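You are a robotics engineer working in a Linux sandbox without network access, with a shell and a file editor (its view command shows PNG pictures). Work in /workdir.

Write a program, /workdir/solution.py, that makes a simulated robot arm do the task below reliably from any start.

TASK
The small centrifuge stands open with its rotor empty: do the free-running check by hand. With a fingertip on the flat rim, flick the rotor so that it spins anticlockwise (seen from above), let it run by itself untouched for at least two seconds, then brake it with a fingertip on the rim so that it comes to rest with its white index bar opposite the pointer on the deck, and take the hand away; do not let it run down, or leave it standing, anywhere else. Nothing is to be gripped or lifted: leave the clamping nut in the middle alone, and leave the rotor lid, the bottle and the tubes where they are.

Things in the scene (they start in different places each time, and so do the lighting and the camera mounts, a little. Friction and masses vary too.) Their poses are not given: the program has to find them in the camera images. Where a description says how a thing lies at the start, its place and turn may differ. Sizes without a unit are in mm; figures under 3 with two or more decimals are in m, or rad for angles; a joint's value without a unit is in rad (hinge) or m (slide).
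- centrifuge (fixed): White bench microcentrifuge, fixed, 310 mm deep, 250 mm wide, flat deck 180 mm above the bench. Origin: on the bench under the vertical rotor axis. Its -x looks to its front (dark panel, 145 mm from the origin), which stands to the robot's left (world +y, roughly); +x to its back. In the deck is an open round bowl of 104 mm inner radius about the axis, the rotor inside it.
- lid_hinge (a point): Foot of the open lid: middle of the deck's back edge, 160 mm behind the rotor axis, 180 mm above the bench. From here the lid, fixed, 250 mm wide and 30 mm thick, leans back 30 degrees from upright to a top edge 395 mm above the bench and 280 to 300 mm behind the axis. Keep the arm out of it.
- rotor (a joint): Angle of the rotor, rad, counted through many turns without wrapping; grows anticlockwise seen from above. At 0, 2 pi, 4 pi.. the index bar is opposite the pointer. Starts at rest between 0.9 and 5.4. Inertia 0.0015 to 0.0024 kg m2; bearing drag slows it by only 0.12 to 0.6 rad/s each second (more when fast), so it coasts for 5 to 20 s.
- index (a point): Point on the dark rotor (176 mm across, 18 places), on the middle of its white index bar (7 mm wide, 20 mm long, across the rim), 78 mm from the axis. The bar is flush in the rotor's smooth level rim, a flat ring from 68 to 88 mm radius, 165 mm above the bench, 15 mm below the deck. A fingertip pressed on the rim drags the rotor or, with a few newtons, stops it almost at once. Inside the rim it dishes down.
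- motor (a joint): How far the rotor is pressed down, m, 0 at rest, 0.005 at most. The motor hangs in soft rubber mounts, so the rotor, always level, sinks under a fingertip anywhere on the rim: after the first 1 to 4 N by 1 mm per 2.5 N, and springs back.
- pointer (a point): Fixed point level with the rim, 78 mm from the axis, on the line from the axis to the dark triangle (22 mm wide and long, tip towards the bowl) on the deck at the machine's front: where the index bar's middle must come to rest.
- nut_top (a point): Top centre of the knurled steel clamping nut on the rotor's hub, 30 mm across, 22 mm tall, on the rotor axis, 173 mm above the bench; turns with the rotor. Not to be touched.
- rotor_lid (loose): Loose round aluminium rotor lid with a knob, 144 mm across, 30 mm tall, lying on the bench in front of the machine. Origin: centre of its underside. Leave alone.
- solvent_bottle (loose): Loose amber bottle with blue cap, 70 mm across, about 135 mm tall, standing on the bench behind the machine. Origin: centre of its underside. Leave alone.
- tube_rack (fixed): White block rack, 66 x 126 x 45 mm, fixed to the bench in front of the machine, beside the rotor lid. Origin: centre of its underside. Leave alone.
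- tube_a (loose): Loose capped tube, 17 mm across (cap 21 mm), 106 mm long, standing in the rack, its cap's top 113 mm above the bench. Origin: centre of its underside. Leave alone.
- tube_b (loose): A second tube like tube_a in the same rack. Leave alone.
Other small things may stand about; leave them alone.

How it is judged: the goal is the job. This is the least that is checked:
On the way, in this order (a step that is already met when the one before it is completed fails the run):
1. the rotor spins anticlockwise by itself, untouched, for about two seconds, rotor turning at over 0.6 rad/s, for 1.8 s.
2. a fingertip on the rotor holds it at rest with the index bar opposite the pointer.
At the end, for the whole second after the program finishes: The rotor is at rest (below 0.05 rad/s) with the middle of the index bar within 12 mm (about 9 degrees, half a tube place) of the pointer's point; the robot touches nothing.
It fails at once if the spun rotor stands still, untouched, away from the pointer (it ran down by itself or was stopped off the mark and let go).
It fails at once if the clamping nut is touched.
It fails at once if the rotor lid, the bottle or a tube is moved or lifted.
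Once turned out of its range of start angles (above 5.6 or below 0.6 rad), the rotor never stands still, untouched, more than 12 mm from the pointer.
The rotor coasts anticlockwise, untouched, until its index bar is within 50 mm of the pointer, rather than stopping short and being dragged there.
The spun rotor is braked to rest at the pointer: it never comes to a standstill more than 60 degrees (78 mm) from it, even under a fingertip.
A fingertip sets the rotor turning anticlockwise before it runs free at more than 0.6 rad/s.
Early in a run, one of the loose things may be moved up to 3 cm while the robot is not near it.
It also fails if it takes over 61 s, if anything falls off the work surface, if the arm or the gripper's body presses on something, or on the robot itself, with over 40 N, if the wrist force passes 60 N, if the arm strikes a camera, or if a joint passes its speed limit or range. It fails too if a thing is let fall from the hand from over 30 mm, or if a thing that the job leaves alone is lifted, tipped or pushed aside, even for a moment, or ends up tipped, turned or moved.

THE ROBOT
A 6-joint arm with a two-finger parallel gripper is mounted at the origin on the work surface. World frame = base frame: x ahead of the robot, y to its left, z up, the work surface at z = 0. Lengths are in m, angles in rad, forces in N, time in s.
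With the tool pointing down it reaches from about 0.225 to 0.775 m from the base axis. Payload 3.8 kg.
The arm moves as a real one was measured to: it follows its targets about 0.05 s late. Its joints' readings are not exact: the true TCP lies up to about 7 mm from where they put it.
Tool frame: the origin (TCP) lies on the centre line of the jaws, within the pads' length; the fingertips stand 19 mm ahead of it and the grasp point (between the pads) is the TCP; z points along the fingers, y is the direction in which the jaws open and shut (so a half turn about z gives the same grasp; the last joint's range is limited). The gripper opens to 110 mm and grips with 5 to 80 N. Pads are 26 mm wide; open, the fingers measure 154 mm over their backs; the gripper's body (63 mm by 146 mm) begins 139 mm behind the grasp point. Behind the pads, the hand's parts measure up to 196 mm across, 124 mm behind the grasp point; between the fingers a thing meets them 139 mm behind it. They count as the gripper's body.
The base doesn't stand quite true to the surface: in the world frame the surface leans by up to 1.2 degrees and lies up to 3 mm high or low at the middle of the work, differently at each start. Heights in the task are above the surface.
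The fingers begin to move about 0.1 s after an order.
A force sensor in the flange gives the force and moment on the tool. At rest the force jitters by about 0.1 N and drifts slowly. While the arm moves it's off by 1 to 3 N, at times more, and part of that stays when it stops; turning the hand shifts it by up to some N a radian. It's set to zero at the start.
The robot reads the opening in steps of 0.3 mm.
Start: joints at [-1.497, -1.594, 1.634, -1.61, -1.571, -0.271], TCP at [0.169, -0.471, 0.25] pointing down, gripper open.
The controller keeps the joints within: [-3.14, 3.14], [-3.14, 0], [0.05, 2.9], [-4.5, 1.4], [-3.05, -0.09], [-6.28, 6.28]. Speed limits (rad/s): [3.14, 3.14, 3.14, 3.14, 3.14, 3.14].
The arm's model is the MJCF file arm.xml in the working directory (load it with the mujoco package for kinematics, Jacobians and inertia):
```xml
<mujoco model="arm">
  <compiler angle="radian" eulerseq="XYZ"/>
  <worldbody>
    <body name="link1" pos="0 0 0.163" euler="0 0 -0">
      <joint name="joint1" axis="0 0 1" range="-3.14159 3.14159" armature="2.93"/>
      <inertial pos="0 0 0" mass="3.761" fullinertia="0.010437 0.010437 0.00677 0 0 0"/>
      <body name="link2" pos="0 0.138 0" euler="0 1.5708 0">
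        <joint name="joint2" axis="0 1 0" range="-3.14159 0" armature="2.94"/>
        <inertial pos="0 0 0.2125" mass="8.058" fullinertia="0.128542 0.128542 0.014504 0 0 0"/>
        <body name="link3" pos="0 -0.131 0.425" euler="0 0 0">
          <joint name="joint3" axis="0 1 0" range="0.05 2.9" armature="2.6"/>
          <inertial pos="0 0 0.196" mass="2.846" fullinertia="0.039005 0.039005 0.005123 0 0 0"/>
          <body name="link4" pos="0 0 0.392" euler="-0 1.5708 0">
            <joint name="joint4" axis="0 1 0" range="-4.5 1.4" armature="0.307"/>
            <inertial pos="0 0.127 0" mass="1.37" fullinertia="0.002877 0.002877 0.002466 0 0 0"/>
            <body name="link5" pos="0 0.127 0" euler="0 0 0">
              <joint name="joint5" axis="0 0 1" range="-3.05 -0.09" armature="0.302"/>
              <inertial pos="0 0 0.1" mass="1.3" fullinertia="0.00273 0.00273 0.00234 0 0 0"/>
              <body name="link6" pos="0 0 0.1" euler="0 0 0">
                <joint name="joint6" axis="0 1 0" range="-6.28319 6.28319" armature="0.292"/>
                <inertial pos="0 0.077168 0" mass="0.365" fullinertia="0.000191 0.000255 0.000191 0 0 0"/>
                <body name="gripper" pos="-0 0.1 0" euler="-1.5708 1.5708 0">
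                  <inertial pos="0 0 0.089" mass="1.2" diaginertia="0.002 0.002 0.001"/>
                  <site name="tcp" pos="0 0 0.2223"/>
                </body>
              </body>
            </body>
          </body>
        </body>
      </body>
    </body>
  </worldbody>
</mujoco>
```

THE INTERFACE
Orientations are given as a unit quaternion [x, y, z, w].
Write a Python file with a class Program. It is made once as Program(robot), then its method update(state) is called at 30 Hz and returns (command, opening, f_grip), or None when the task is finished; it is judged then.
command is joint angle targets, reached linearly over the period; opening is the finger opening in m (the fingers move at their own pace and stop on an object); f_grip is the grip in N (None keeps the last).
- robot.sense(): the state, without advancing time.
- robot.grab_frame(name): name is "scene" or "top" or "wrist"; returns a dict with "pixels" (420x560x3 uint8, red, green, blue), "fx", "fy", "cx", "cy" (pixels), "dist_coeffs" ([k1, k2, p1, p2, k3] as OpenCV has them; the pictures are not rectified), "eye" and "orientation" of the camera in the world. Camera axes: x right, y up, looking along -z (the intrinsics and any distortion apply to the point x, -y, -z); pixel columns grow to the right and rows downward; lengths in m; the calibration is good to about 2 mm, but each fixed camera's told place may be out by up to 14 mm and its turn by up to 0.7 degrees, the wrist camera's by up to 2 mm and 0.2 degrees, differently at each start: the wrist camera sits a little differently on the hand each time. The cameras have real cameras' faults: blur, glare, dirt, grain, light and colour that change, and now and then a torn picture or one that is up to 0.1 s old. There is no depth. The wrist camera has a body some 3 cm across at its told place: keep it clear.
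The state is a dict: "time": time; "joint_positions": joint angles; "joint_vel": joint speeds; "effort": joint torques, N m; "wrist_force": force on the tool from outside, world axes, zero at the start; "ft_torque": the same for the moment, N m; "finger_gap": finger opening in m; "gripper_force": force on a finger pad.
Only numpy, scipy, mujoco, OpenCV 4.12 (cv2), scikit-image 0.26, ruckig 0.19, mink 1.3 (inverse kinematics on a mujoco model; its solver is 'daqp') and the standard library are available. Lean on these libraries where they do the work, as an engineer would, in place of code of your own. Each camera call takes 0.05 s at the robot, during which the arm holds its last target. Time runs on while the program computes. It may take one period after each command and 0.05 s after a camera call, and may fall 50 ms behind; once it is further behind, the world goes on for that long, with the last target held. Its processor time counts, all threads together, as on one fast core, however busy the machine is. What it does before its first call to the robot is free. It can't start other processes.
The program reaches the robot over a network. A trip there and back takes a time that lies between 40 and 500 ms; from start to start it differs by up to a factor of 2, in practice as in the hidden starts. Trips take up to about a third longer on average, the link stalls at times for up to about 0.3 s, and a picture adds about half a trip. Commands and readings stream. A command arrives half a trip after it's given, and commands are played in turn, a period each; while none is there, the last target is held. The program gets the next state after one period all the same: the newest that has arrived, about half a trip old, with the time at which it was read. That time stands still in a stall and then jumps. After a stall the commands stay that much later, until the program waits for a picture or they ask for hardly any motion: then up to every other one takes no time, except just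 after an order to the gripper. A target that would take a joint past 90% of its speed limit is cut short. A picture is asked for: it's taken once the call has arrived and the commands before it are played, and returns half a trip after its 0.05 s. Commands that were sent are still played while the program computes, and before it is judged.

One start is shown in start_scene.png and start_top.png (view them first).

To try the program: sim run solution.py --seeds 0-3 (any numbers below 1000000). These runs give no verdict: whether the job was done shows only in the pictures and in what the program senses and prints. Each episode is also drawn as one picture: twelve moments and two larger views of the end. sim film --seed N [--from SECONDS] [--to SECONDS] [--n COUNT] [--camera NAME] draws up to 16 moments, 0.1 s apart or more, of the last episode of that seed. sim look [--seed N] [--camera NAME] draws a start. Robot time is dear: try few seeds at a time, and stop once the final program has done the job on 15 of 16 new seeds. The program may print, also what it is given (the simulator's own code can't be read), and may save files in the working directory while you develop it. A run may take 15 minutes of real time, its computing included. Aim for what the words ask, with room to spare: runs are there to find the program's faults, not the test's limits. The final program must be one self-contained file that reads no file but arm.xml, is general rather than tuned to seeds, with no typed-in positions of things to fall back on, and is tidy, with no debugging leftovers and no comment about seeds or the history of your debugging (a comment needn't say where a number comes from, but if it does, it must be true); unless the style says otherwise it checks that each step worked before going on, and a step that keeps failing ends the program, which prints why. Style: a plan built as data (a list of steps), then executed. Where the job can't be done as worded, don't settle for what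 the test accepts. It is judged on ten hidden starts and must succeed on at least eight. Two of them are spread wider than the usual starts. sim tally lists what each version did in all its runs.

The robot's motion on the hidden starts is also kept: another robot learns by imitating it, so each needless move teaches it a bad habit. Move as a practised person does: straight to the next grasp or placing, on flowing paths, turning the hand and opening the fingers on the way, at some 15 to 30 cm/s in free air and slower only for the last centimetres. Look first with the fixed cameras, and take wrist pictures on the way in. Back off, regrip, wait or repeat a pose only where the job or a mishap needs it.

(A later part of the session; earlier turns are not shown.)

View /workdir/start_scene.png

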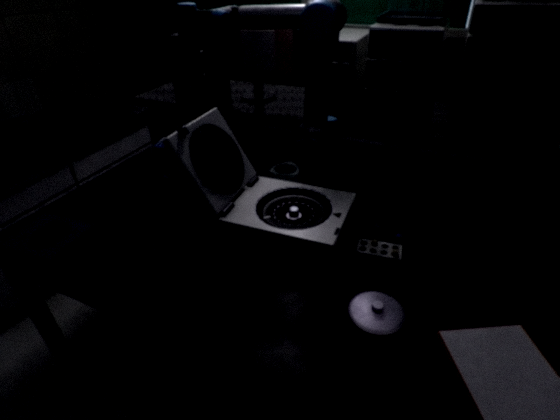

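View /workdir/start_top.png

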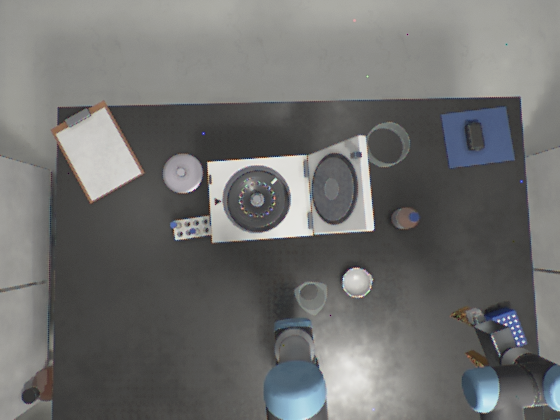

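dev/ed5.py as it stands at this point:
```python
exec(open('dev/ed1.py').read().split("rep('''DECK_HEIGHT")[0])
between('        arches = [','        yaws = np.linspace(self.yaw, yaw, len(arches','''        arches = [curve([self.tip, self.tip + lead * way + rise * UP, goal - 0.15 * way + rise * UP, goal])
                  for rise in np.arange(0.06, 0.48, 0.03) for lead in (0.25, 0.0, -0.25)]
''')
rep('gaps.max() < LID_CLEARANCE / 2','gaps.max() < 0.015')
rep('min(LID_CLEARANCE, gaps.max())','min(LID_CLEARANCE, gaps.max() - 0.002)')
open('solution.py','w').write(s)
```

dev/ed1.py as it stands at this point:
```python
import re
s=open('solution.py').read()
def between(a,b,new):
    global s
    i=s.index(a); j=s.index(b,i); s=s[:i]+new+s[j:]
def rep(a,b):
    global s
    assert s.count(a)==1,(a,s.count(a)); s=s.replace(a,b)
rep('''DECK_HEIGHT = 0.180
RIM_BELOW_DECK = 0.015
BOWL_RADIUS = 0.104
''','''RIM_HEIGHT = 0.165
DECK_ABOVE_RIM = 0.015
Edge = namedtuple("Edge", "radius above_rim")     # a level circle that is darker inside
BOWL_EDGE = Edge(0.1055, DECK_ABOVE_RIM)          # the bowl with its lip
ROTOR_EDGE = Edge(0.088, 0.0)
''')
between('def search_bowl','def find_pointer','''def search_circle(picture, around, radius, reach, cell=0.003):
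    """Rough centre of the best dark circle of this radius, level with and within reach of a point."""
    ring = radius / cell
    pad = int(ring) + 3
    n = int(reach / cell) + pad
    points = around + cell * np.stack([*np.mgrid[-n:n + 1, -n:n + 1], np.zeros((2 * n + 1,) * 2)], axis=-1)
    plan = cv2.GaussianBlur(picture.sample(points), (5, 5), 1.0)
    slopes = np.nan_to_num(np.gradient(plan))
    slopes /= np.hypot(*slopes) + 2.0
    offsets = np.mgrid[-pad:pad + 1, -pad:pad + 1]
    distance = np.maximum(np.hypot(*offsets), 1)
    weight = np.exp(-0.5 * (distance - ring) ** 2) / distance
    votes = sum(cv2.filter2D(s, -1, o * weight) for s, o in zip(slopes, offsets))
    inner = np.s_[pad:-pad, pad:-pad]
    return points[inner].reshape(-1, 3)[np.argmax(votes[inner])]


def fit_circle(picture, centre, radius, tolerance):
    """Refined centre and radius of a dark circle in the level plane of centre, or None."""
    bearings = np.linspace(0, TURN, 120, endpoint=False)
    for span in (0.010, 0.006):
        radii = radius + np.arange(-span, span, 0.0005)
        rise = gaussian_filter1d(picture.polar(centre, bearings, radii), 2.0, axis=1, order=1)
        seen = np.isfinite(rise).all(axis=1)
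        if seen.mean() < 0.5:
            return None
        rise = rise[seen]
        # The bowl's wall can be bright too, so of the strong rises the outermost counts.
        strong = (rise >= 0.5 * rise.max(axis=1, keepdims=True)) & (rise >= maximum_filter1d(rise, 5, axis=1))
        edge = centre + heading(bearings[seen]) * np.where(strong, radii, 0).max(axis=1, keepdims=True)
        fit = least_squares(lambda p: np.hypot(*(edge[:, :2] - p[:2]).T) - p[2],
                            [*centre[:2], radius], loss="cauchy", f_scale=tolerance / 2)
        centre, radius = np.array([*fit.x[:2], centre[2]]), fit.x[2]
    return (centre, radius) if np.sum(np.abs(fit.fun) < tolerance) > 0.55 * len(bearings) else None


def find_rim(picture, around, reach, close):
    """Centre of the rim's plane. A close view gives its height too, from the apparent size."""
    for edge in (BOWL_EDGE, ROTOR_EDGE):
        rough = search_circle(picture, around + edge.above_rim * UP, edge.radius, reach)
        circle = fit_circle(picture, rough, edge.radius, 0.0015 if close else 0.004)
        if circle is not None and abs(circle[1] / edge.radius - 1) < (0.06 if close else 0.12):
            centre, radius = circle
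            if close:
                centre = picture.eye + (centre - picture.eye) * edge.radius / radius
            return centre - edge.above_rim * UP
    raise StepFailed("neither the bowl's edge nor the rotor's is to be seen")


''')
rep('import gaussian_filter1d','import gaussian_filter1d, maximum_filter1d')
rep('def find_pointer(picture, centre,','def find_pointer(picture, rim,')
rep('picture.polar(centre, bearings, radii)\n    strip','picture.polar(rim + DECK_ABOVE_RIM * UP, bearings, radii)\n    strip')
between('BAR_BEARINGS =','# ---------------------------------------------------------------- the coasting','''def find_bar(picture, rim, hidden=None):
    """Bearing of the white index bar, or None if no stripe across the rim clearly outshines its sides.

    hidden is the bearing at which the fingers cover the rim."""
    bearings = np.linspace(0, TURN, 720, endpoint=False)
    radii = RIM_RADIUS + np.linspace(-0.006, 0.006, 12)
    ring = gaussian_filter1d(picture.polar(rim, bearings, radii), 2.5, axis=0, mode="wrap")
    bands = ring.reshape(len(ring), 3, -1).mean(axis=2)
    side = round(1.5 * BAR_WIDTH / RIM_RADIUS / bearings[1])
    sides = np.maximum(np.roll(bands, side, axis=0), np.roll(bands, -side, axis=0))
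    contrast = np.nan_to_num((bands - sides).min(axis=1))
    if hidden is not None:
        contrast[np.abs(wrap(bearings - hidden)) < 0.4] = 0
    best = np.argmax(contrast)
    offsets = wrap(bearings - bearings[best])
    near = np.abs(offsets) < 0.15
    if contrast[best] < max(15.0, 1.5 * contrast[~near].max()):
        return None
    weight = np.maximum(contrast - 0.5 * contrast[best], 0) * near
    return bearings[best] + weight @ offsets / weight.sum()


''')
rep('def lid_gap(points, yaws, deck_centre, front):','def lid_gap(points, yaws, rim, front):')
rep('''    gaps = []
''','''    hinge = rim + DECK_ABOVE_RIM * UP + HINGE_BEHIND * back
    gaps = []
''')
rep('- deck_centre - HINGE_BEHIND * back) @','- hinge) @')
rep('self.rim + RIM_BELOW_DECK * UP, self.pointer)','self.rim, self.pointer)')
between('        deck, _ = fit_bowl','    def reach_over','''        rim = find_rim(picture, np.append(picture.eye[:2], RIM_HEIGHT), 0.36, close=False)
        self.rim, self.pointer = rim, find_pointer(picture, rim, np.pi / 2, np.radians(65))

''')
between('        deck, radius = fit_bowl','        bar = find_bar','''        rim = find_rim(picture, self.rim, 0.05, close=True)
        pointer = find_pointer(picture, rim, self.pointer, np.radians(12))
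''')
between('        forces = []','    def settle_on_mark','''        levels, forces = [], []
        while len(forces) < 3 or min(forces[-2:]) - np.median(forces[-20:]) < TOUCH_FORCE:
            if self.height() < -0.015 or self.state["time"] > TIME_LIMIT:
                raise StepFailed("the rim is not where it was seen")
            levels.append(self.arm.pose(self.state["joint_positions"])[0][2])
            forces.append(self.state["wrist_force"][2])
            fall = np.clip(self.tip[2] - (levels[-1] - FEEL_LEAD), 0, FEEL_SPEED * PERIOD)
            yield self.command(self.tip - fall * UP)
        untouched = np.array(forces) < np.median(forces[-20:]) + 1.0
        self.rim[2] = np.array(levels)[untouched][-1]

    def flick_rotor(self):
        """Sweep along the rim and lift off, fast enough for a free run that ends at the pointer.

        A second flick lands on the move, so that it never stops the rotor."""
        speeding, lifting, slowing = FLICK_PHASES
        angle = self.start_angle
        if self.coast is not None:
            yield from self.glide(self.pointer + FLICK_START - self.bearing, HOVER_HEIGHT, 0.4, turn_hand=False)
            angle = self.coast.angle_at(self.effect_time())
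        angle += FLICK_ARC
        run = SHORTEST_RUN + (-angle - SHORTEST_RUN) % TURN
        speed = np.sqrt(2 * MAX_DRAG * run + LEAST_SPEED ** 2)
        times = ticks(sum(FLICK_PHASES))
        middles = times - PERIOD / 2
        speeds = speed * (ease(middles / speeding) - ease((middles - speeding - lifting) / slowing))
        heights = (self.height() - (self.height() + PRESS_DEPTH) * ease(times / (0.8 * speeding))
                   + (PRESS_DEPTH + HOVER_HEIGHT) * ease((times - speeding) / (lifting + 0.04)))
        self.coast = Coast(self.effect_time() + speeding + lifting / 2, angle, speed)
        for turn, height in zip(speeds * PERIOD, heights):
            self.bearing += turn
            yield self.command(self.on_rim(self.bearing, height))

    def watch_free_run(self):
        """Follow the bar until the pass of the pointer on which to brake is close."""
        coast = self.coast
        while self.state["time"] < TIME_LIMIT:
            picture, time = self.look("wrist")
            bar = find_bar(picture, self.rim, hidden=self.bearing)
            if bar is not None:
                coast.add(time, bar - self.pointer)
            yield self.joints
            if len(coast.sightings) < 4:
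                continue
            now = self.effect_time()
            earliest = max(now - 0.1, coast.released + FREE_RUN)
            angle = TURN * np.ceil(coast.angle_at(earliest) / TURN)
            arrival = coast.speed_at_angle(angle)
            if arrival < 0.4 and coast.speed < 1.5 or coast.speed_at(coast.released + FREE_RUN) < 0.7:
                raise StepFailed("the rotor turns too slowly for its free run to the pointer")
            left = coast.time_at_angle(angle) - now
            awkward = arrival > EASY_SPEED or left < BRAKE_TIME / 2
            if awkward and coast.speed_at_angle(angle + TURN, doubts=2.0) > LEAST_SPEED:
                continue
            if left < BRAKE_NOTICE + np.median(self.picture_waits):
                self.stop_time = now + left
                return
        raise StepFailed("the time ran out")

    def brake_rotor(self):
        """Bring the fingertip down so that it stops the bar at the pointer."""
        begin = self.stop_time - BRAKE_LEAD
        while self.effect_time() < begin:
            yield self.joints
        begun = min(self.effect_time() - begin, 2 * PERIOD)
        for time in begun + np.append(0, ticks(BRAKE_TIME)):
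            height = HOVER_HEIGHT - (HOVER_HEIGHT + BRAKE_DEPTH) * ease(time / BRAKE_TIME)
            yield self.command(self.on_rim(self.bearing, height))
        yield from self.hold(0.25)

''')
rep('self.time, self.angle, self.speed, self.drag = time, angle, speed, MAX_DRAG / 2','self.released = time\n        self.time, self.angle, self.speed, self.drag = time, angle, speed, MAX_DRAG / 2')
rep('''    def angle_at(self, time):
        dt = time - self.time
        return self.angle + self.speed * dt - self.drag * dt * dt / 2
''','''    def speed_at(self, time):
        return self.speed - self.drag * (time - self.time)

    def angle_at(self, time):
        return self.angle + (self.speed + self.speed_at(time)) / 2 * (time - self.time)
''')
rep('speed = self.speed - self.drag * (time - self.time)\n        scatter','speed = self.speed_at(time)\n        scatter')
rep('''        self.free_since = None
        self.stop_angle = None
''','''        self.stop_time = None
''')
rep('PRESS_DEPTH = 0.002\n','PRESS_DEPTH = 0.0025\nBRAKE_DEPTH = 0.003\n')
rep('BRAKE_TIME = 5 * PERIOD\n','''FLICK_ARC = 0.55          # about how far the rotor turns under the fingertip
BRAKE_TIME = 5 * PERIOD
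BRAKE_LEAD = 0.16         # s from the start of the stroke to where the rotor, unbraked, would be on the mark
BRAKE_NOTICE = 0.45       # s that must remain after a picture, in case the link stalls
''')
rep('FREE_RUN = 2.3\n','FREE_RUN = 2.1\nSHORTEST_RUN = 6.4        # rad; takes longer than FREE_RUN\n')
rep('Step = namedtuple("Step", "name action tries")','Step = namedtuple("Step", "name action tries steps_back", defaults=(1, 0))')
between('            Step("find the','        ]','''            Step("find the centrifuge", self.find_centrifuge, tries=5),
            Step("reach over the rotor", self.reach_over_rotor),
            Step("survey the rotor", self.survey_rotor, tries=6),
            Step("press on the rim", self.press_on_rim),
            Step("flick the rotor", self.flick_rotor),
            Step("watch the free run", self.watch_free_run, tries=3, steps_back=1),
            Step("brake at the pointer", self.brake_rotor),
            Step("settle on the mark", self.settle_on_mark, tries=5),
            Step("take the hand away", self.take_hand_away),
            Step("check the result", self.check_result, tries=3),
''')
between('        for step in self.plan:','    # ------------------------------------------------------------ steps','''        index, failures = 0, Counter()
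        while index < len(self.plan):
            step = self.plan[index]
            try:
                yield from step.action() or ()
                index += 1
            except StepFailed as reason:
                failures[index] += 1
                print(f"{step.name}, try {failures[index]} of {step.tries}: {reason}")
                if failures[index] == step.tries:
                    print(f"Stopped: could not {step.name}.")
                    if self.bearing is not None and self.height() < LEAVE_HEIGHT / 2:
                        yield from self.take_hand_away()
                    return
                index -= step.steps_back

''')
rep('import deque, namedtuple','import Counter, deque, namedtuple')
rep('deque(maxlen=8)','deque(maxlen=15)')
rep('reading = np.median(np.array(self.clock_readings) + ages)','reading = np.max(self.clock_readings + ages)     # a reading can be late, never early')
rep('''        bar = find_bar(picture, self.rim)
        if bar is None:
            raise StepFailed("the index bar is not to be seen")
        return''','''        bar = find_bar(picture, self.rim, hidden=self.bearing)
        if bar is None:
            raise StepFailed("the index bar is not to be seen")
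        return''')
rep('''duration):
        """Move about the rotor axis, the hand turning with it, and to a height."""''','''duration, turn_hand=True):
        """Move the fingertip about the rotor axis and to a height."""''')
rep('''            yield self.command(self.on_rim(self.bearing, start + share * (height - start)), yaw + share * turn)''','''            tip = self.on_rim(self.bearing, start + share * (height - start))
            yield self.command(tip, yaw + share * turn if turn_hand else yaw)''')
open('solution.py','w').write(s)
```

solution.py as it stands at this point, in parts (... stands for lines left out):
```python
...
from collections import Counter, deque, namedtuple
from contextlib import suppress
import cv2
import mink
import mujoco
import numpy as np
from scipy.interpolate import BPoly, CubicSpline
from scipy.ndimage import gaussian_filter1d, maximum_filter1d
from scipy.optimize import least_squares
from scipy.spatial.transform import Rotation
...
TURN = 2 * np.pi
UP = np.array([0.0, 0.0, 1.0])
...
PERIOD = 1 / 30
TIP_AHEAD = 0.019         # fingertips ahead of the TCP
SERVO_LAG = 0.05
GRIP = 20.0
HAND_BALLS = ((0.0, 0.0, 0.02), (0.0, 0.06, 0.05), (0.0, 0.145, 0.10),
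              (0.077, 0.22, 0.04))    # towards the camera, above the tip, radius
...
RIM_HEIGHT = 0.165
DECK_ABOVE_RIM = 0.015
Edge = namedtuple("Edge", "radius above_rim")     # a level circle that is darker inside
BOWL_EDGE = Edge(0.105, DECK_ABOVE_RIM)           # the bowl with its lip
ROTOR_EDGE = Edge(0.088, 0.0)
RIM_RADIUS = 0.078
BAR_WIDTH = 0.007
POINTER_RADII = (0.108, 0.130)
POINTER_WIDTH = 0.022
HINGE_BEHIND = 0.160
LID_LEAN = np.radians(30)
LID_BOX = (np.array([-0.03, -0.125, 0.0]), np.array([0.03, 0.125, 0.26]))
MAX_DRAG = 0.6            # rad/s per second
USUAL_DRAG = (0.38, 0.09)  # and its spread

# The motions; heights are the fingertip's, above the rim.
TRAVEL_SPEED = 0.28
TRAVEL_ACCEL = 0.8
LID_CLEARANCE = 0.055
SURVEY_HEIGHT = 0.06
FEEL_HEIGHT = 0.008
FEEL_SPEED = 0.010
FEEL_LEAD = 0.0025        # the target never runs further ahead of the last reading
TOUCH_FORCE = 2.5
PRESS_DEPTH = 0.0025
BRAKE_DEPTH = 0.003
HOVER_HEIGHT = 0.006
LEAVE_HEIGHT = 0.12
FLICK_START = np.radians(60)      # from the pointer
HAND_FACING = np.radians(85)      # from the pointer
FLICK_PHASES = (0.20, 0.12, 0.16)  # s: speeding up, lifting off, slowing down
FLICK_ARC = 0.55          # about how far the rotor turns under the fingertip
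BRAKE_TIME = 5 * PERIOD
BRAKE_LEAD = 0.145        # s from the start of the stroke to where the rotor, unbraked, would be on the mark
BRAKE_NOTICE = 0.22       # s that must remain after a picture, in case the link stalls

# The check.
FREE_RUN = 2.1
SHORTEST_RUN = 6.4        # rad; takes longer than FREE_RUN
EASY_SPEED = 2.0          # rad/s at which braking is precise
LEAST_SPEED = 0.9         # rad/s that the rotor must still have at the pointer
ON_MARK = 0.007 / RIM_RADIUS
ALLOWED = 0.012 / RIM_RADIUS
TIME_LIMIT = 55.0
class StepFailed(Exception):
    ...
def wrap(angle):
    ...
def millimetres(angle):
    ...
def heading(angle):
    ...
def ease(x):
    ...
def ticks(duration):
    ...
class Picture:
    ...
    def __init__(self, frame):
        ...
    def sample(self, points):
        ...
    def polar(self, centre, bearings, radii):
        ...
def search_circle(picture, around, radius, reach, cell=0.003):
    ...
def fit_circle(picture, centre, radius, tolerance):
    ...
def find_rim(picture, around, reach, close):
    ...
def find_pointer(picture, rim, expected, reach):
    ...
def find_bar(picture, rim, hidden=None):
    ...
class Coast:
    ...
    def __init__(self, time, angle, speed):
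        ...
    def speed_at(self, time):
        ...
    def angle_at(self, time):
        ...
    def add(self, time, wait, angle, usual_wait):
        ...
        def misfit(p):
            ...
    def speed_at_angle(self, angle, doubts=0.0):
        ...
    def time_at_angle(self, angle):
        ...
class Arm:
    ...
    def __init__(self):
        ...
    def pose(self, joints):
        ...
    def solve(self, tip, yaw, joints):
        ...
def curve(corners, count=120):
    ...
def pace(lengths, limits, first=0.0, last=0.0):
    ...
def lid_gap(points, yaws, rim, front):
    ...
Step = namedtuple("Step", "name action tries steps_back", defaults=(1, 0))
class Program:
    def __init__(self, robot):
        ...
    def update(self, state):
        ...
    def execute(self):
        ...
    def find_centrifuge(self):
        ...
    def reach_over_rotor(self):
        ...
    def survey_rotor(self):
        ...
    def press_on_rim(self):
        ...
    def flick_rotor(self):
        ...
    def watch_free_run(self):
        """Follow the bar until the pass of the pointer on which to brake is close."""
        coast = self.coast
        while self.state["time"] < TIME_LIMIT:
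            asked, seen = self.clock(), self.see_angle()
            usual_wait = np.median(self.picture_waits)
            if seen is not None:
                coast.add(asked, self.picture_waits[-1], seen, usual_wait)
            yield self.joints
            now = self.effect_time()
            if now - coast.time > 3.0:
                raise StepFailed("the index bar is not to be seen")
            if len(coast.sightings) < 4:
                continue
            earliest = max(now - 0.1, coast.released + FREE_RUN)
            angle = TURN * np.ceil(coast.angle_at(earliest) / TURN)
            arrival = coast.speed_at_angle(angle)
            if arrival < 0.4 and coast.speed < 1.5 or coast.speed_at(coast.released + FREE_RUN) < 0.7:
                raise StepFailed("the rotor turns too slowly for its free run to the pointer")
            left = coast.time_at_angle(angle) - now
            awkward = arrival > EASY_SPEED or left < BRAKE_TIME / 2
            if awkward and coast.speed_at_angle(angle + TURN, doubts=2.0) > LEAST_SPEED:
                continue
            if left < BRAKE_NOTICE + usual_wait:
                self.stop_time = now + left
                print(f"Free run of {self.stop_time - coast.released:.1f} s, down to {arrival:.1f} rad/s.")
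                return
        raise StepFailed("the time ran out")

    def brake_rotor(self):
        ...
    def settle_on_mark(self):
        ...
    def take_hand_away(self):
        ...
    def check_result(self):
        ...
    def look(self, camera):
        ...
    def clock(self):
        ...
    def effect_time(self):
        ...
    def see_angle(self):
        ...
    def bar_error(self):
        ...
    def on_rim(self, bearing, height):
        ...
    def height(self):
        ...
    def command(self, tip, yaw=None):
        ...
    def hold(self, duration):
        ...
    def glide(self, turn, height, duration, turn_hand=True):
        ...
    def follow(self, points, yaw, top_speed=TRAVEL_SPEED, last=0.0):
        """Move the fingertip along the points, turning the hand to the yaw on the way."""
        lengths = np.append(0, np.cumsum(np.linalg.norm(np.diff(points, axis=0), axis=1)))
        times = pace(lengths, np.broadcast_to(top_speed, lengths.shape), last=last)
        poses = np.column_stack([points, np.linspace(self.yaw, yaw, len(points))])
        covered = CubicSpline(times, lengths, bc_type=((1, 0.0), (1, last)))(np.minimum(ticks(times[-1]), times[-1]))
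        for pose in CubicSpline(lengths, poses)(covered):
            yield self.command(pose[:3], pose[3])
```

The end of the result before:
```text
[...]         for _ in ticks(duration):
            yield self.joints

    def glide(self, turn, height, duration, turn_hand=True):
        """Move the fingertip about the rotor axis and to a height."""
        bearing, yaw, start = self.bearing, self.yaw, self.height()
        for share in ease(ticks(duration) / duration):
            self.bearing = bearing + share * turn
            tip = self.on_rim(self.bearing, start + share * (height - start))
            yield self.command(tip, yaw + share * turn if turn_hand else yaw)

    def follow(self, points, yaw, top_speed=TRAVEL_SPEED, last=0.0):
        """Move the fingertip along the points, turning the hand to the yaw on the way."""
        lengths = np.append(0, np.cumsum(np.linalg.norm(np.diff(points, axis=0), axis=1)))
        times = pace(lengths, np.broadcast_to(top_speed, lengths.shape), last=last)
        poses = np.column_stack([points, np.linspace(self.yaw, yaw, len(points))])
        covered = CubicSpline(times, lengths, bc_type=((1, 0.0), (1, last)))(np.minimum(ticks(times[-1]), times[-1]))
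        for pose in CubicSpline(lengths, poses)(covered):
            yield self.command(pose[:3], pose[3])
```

```bash
cd /workdir; cat > dev/ed6.py <<'E'
exec(open('dev/ed1.py').read().split("rep('''DECK_HEIGHT")[0])
between('def pace(','    gain = 2','''def pace(lengths, top_speed, last):
    """Times at which to pass the given path lengths, starting from rest and ending at the speed last."""
    speeds = np.full_like(lengths, top_speed)
    speeds[0], speeds[-1] = 0.0, last
''')
rep('pace(lengths, np.broadcast_to(top_speed, lengths.shape), last=last)','pace(lengths, top_speed, last)')
rep('''        covered = CubicSpline(times, lengths, bc_type=((1, 0.0), (1, last)))(np.minimum(ticks(times[-1]), times[-1]))
''','''        progress = CubicSpline(times, lengths, bc_type=((1, 0.0), (1, last)))
        covered = progress(np.minimum(ticks(times[-1]), times[-1]))
''')
rep('''            if seen is not None:
''','''            if not coast.sightings:     # a picture queues behind the flick, so a late one means a late release
                coast.released += max(self.picture_waits[-1] - usual_wait, 0.0)
            if seen is not None:
''')
rep('if arrival < 0.4 and coast.speed < 1.5 or','if (arrival < 0.4 and coast.speed < 1.5) or')
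rep('USUAL_DRAG = (0.38, 0.09)  # and its spread','USUAL_DRAG = (0.38, 0.09)  # rad/s per second: mean and spread')
open('solution.py','w').write(s)
E
python dev/ed6.py; sim run solution.py --seeds 2000-2005
```

```text
seed 2000: ran (13.09 s, 0.05 s of it while the program computed)
  peaks (forces smoothed over 0.04 s; joint_speed as a share of its limit): {'wrist_N': 9.02, 'joint_speed': 0.27}
  printed:
    Free run of 3.0 s, down to 2.2 rad/s.
    Held -11.3 mm from the pointer.
    Done: the bar rests -0.2 mm from the pointer.
seed 2001: ran (15.82 s)
  peaks (forces smoothed over 0.04 s; joint_speed as a share of its limit): {'wrist_N': 8.02, 'joint_speed': 0.3}
  printed:
    Free run of 6.4 s, down to 1.4 rad/s.
    Held -2.1 mm from the pointer.
    Done: the bar rests -2.9 mm from the pointer.
seed 2002: ran (13.2 s)
  peaks (forces smoothed over 0.04 s; joint_speed as a share of its limit): {'wrist_N': 7.49, 'joint_speed': 0.23}
  printed:
    Free run of 3.0 s, down to 2.1 rad/s.
    Held -13.8 mm from the pointer.
    Done: the bar rests -0.2 mm from the pointer.
seed 2003: ran (11.55 s)
  peaks (forces smoothed over 0.04 s; joint_speed as a share of its limit): {'wrist_N': 6.77, 'joint_speed': 0.25}
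  printed:
    Free run of 2.5 s, down to 2.3 rad/s.
    Held -4.1 mm from the pointer.
    Done: the bar rests -4.3 mm from the pointer.
seed 2004: ran (11.84 s)
  peaks (forces smoothed over 0.04 s; joint_speed as a share of its limit): {'wrist_N': 7.62, 'joint_speed': 0.25}
  printed:
    Free run of 3.3 s, down to 2.0 rad/s.
    Held +1.5 mm from the pointer.
    Done: the bar rests +1.0 mm from the pointer.
seed 2005: ran (12.29 s)
  peaks (forces smoothed over 0.04 s; joint_speed as a share of its limit): {'wrist_N': 7.51, 'joint_speed': 0.24}
  printed:
    Free run of 3.7 s, down to 2.1 rad/s.
    Held -5.1 mm from the pointer.
    Done: the bar rests -6.6 mm from the pointer.
seed 2000 drawn, picture: /workdir/pics/film_25_2000.png
seed 2001 drawn, picture: /workdir/pics/film_25_2001.png
seed 2002 drawn, picture: /workdir/pics/film_25_2002.png
seed 2003 drawn, picture: /workdir/pics/film_25_2003.png
seed 2004 drawn, picture: /workdir/pics/film_25_2004.png
seed 2005 drawn, picture: /workdir/pics/film_25_2005.png
6 run
```

```bash
cd /workdir; sed -i 's/BRAKE_LEAD = 0.145/BRAKE_LEAD = 0.127/' solution.py; sim film --seed 2002 --from 5.6 --to 12 --n 16 --camera wrist
```

View /workdir/pics/film_25_2000.png

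```text
picture: /workdir/pics/part_0_2002.png
```

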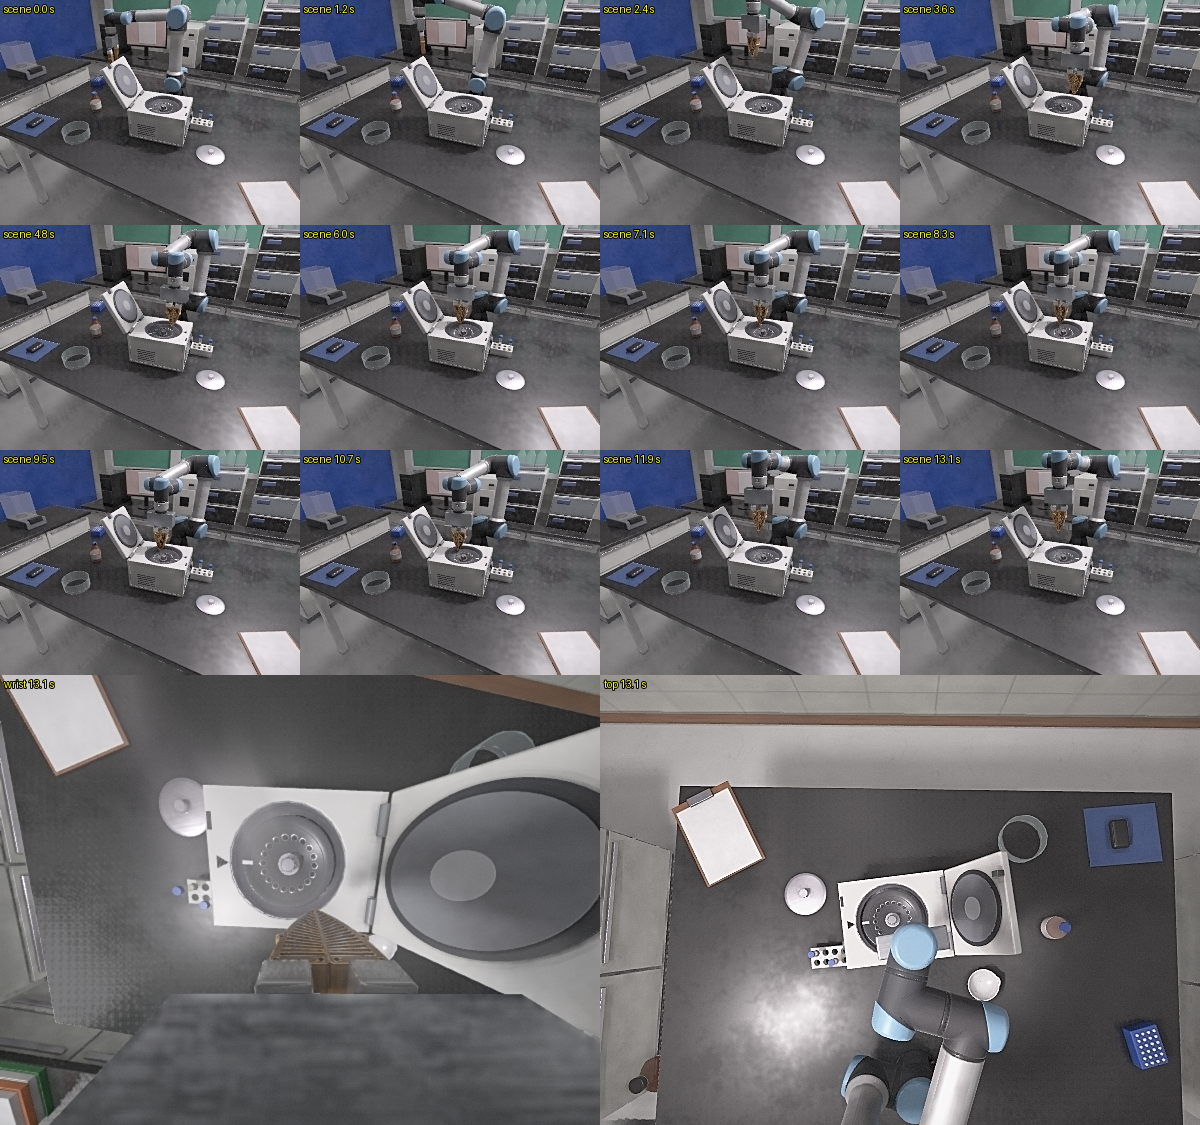

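View /workdir/pics/part_0_2002.png

```bash
cd /workdir; sim run solution.py --seeds 3000-3007 | grep -v drawn
```

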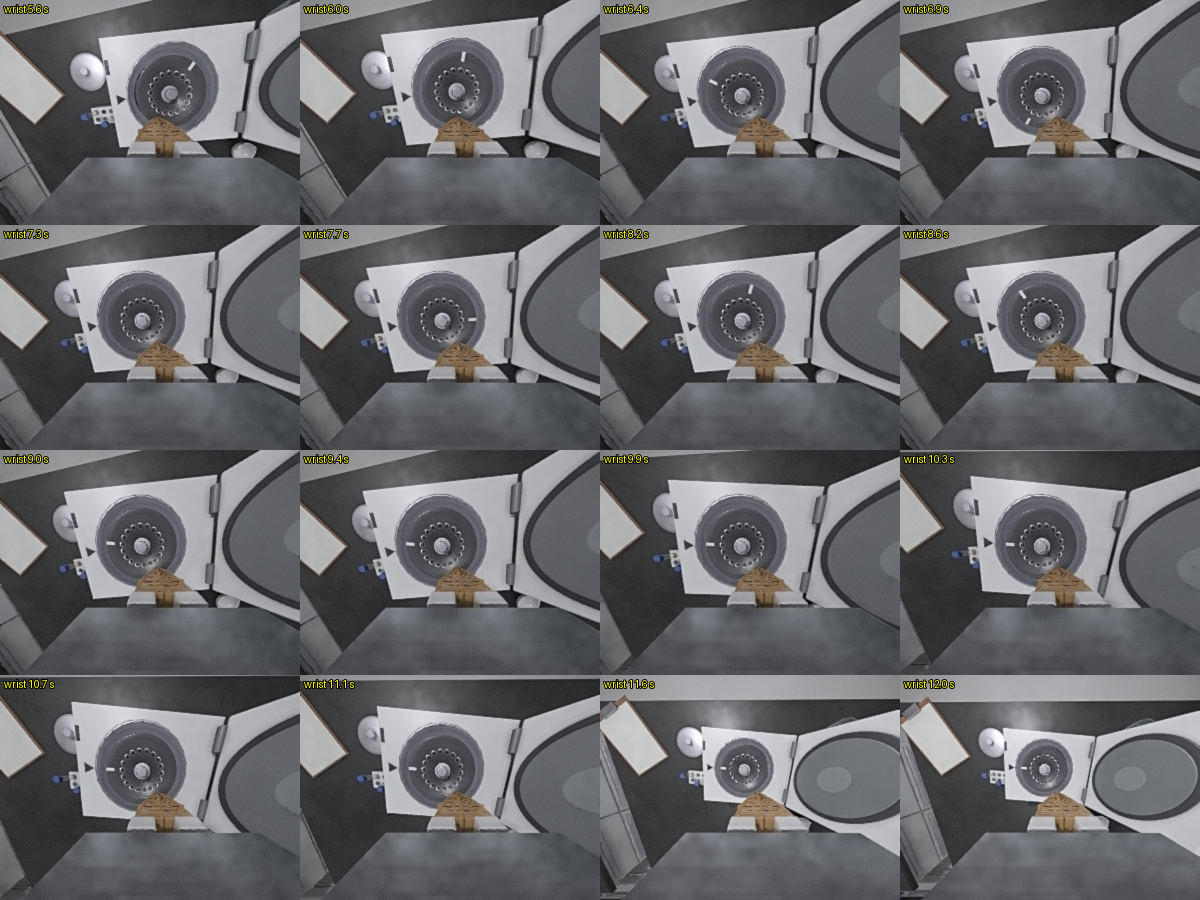

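```text
seed 3000: ran (12.72 s, 0.05 s of it while the program computed)
  peaks (forces smoothed over 0.04 s; joint_speed as a share of its limit): {'wrist_N': 6.72, 'joint_speed': 0.26}
  printed:
    Free run of 3.3 s, down to 2.3 rad/s.
    Held +1.4 mm from the pointer.
    Done: the bar rests +0.2 mm from the pointer.
seed 3001: ran (16.21 s, 0.06 s of it while the program computed)
  peaks (forces smoothed over 0.04 s; joint_speed as a share of its limit): {'wrist_N': 6.79, 'joint_speed': 0.28}
  printed:
    Free run of 6.5 s, down to 1.6 rad/s.
    Held +8.5 mm from the pointer.
    Done: the bar rests -0.3 mm from the pointer.
seed 3002: ran (13.1 s)
  peaks (forces smoothed over 0.04 s; joint_speed as a share of its limit): {'wrist_N': 7.71, 'joint_speed': 0.27}
  printed:
    Free run of 3.4 s, down to 2.3 rad/s.
    Held -0.1 mm from the pointer.
    Done: the bar rests -2.0 mm from the pointer.
seed 3003: ran (12.36 s, 0.05 s of it while the program computed)
  peaks (forces smoothed over 0.04 s; joint_speed as a share of its limit): {'wrist_N': 7.42, 'joint_speed': 0.26}
  printed:
    Free run of 3.4 s, down to 2.4 rad/s.
    Held +4.2 mm from the pointer.
    Done: the bar rests +3.9 mm from the pointer.
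seed 3004: ran (12.49 s)
  peaks (forces smoothed over 0.04 s; joint_speed as a share of its limit): {'wrist_N': 7.45, 'joint_speed': 0.26}
  printed:
    Free run of 3.4 s, down to 2.3 rad/s.
    Held -0.7 mm from the pointer.
    Done: the bar rests -1.5 mm from the pointer.
seed 3005: ran (11.6 s, 0.05 s of it while the program computed)
  peaks (forces smoothed over 0.04 s; joint_speed as a share of its limit): {'wrist_N': 7.85, 'joint_speed': 0.24}
  printed:
    Free run of 3.0 s, down to 1.8 rad/s.
    Held +3.1 mm from the pointer.
    Done: the bar rests +1.9 mm from the pointer.
seed 3006: ran (14.63 s)
  peaks (forces smoothed over 0.04 s; joint_speed as a share of its limit): {'wrist_N': 6.72, 'joint_speed': 0.22}
  printed:
    Free run of 6.2 s, down to 1.8 rad/s.
    Held +1.7 mm from the pointer.
    Done: the bar rests +1.2 mm from the pointer.
seed 3007: ran (12.27 s)
  peaks (forces smoothed over 0.04 s; joint_speed as a share of its limit): {'wrist_N': 9.33, 'joint_speed': 0.25}
  printed:
    Free run of 3.5 s, down to 1.8 rad/s.
    Held -5.7 mm from the pointer.
    Done: the bar rests -6.1 mm from the pointer.
8 run
```

```bash
cd /workdir; sim run solution.py --seeds 3008-3015 | grep -v drawn; sim tally solution.py; python -c "
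import cv2,glob,numpy as np
im=[cv2.imread(glob.glob(f'pics/film_*_{s}.png')[0])[690:990,130:530] for s in range(3000,3016)]
cv2.imwrite('m.png',np.vstack([np.hstack(im[i:i+4]) for i in (0,4,8,12)]))"
```

View /workdir/m.png

```text
seed 3008: ran (12.13 s)
  peaks (forces smoothed over 0.04 s; joint_speed as a share of its limit): {'wrist_N': 6.78, 'joint_speed': 0.23}
  printed:
    Free run of 3.5 s, down to 2.4 rad/s.
    Held -0.0 mm from the pointer.
    Done: the bar rests -0.4 mm from the pointer.
seed 3009: ran (11.71 s)
  peaks (forces smoothed over 0.04 s; joint_speed as a share of its limit): {'wrist_N': 7.02, 'joint_speed': 0.23}
  printed:
    Free run of 3.3 s, down to 2.4 rad/s.
    Held -4.2 mm from the pointer.
    Done: the bar rests -4.5 mm from the pointer.
seed 3010: ran (13.42 s)
  peaks (forces smoothed over 0.04 s; joint_speed as a share of its limit): {'wrist_N': 8.55, 'joint_speed': 0.24}
  printed:
    Free run of 3.1 s, down to 2.4 rad/s.
    Held -12.8 mm from the pointer.
    Done: the bar rests -1.6 mm from the pointer.
seed 3011: ran (13.04 s)
  peaks (forces smoothed over 0.04 s; joint_speed as a share of its limit): {'wrist_N': 7.54, 'joint_speed': 0.24}
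  printed:
    Free run of 3.2 s, down to 2.1 rad/s.
    Held +1.8 mm from the pointer.
    Done: the bar rests +1.6 mm from the pointer.
seed 3012: ran (12.17 s)
  peaks (forces smoothed over 0.04 s; joint_speed as a share of its limit): {'wrist_N': 7.73, 'joint_speed': 0.23}
  printed:
    Free run of 2.9 s, down to 2.2 rad/s.
    Held -3.8 mm from the pointer.
    Done: the bar rests -4.0 mm from the pointer.
seed 3013: ran (12.69 s)
  peaks (forces smoothed over 0.04 s; joint_speed as a share of its limit): {'wrist_N': 7.54, 'joint_speed': 0.22}
  printed:
    Free run of 3.0 s, down to 2.2 rad/s.
    Held -7.8 mm from the pointer.
    Done: the bar rests -0.6 mm from the pointer.
seed 3014: ran (11.62 s)
  peaks (forces smoothed over 0.04 s; joint_speed as a share of its limit): {'wrist_N': 7.01, 'joint_speed': 0.21}
  printed:
    Free run of 3.4 s, down to 2.4 rad/s.
    Held -3.3 mm from the pointer.
    Done: the bar rests -3.0 mm from the pointer.
seed 3015: ran (12.41 s)
  peaks (forces smoothed over 0.04 s; joint_speed as a share of its limit): {'wrist_N': 7.08, 'joint_speed': 0.26}
  printed:
    Free run of 3.1 s, down to 2.1 rad/s.
    Held +3.7 mm from the pointer.
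    Done: the bar rests +1.9 mm from the pointer.
8 run
version 1, dev/probe.py: 2 runs, on seeds 1-2; peak wrist force 0 N, highest fall 0 mm, largest shift of a thing to be left alone 0 mm
version 2, dev/dbg.py: 1 runs, on seeds 12; peak wrist force 8 N, highest fall 0 mm, largest shift of a thing to be left alone 0 mm
version 3, dev/dbg.py: 4 runs, on seeds 1,11,18,25; peak wrist force 8 N, highest fall 0 mm, largest shift of a thing to be left alone 0 mm
version 4, dev/dbg.py: 6 runs, on seeds 100-105; peak wrist force 8 N, highest fall 0 mm, largest shift of a thing to be left alone 0 mm
version 5, dev/dbg2.py: 3 runs, on seeds 100-101,104; peak wrist force 7 N, highest fall 0 mm, largest shift of a thing to be left alone 0 mm
version 6, dev/dbg2.py: 3 runs, on seeds 100,102,104; peak wrist force 8 N, highest fall 0 mm, largest shift of a thing to be left alone 0 mm
version 7, solution.py: 6 runs, on seeds 2000-2005; peak wrist force 9 N, highest fall 0 mm, largest shift of a thing to be left alone 0 mm
version 8, solution.py as it stands: 16 runs, on seeds 3000-3015; peak wrist force 9 N, highest fall 0 mm, largest shift of a thing to be left alone 0 mm
```

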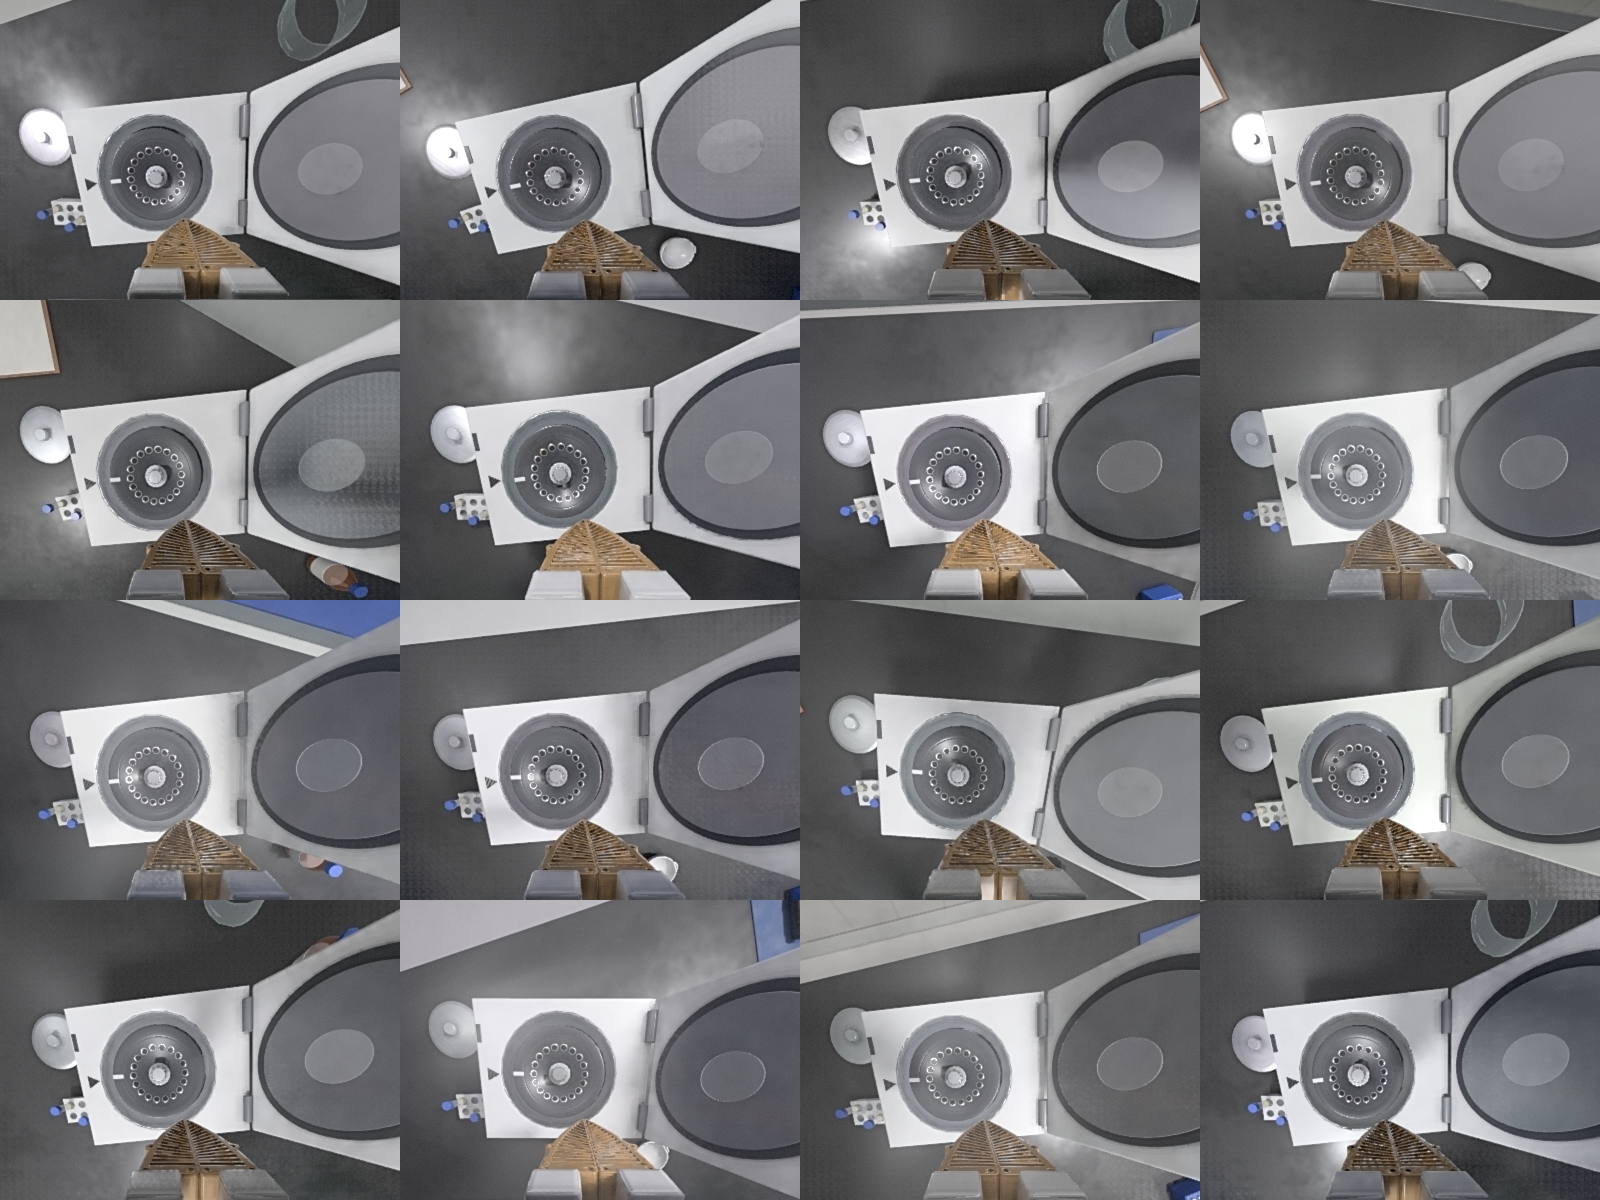

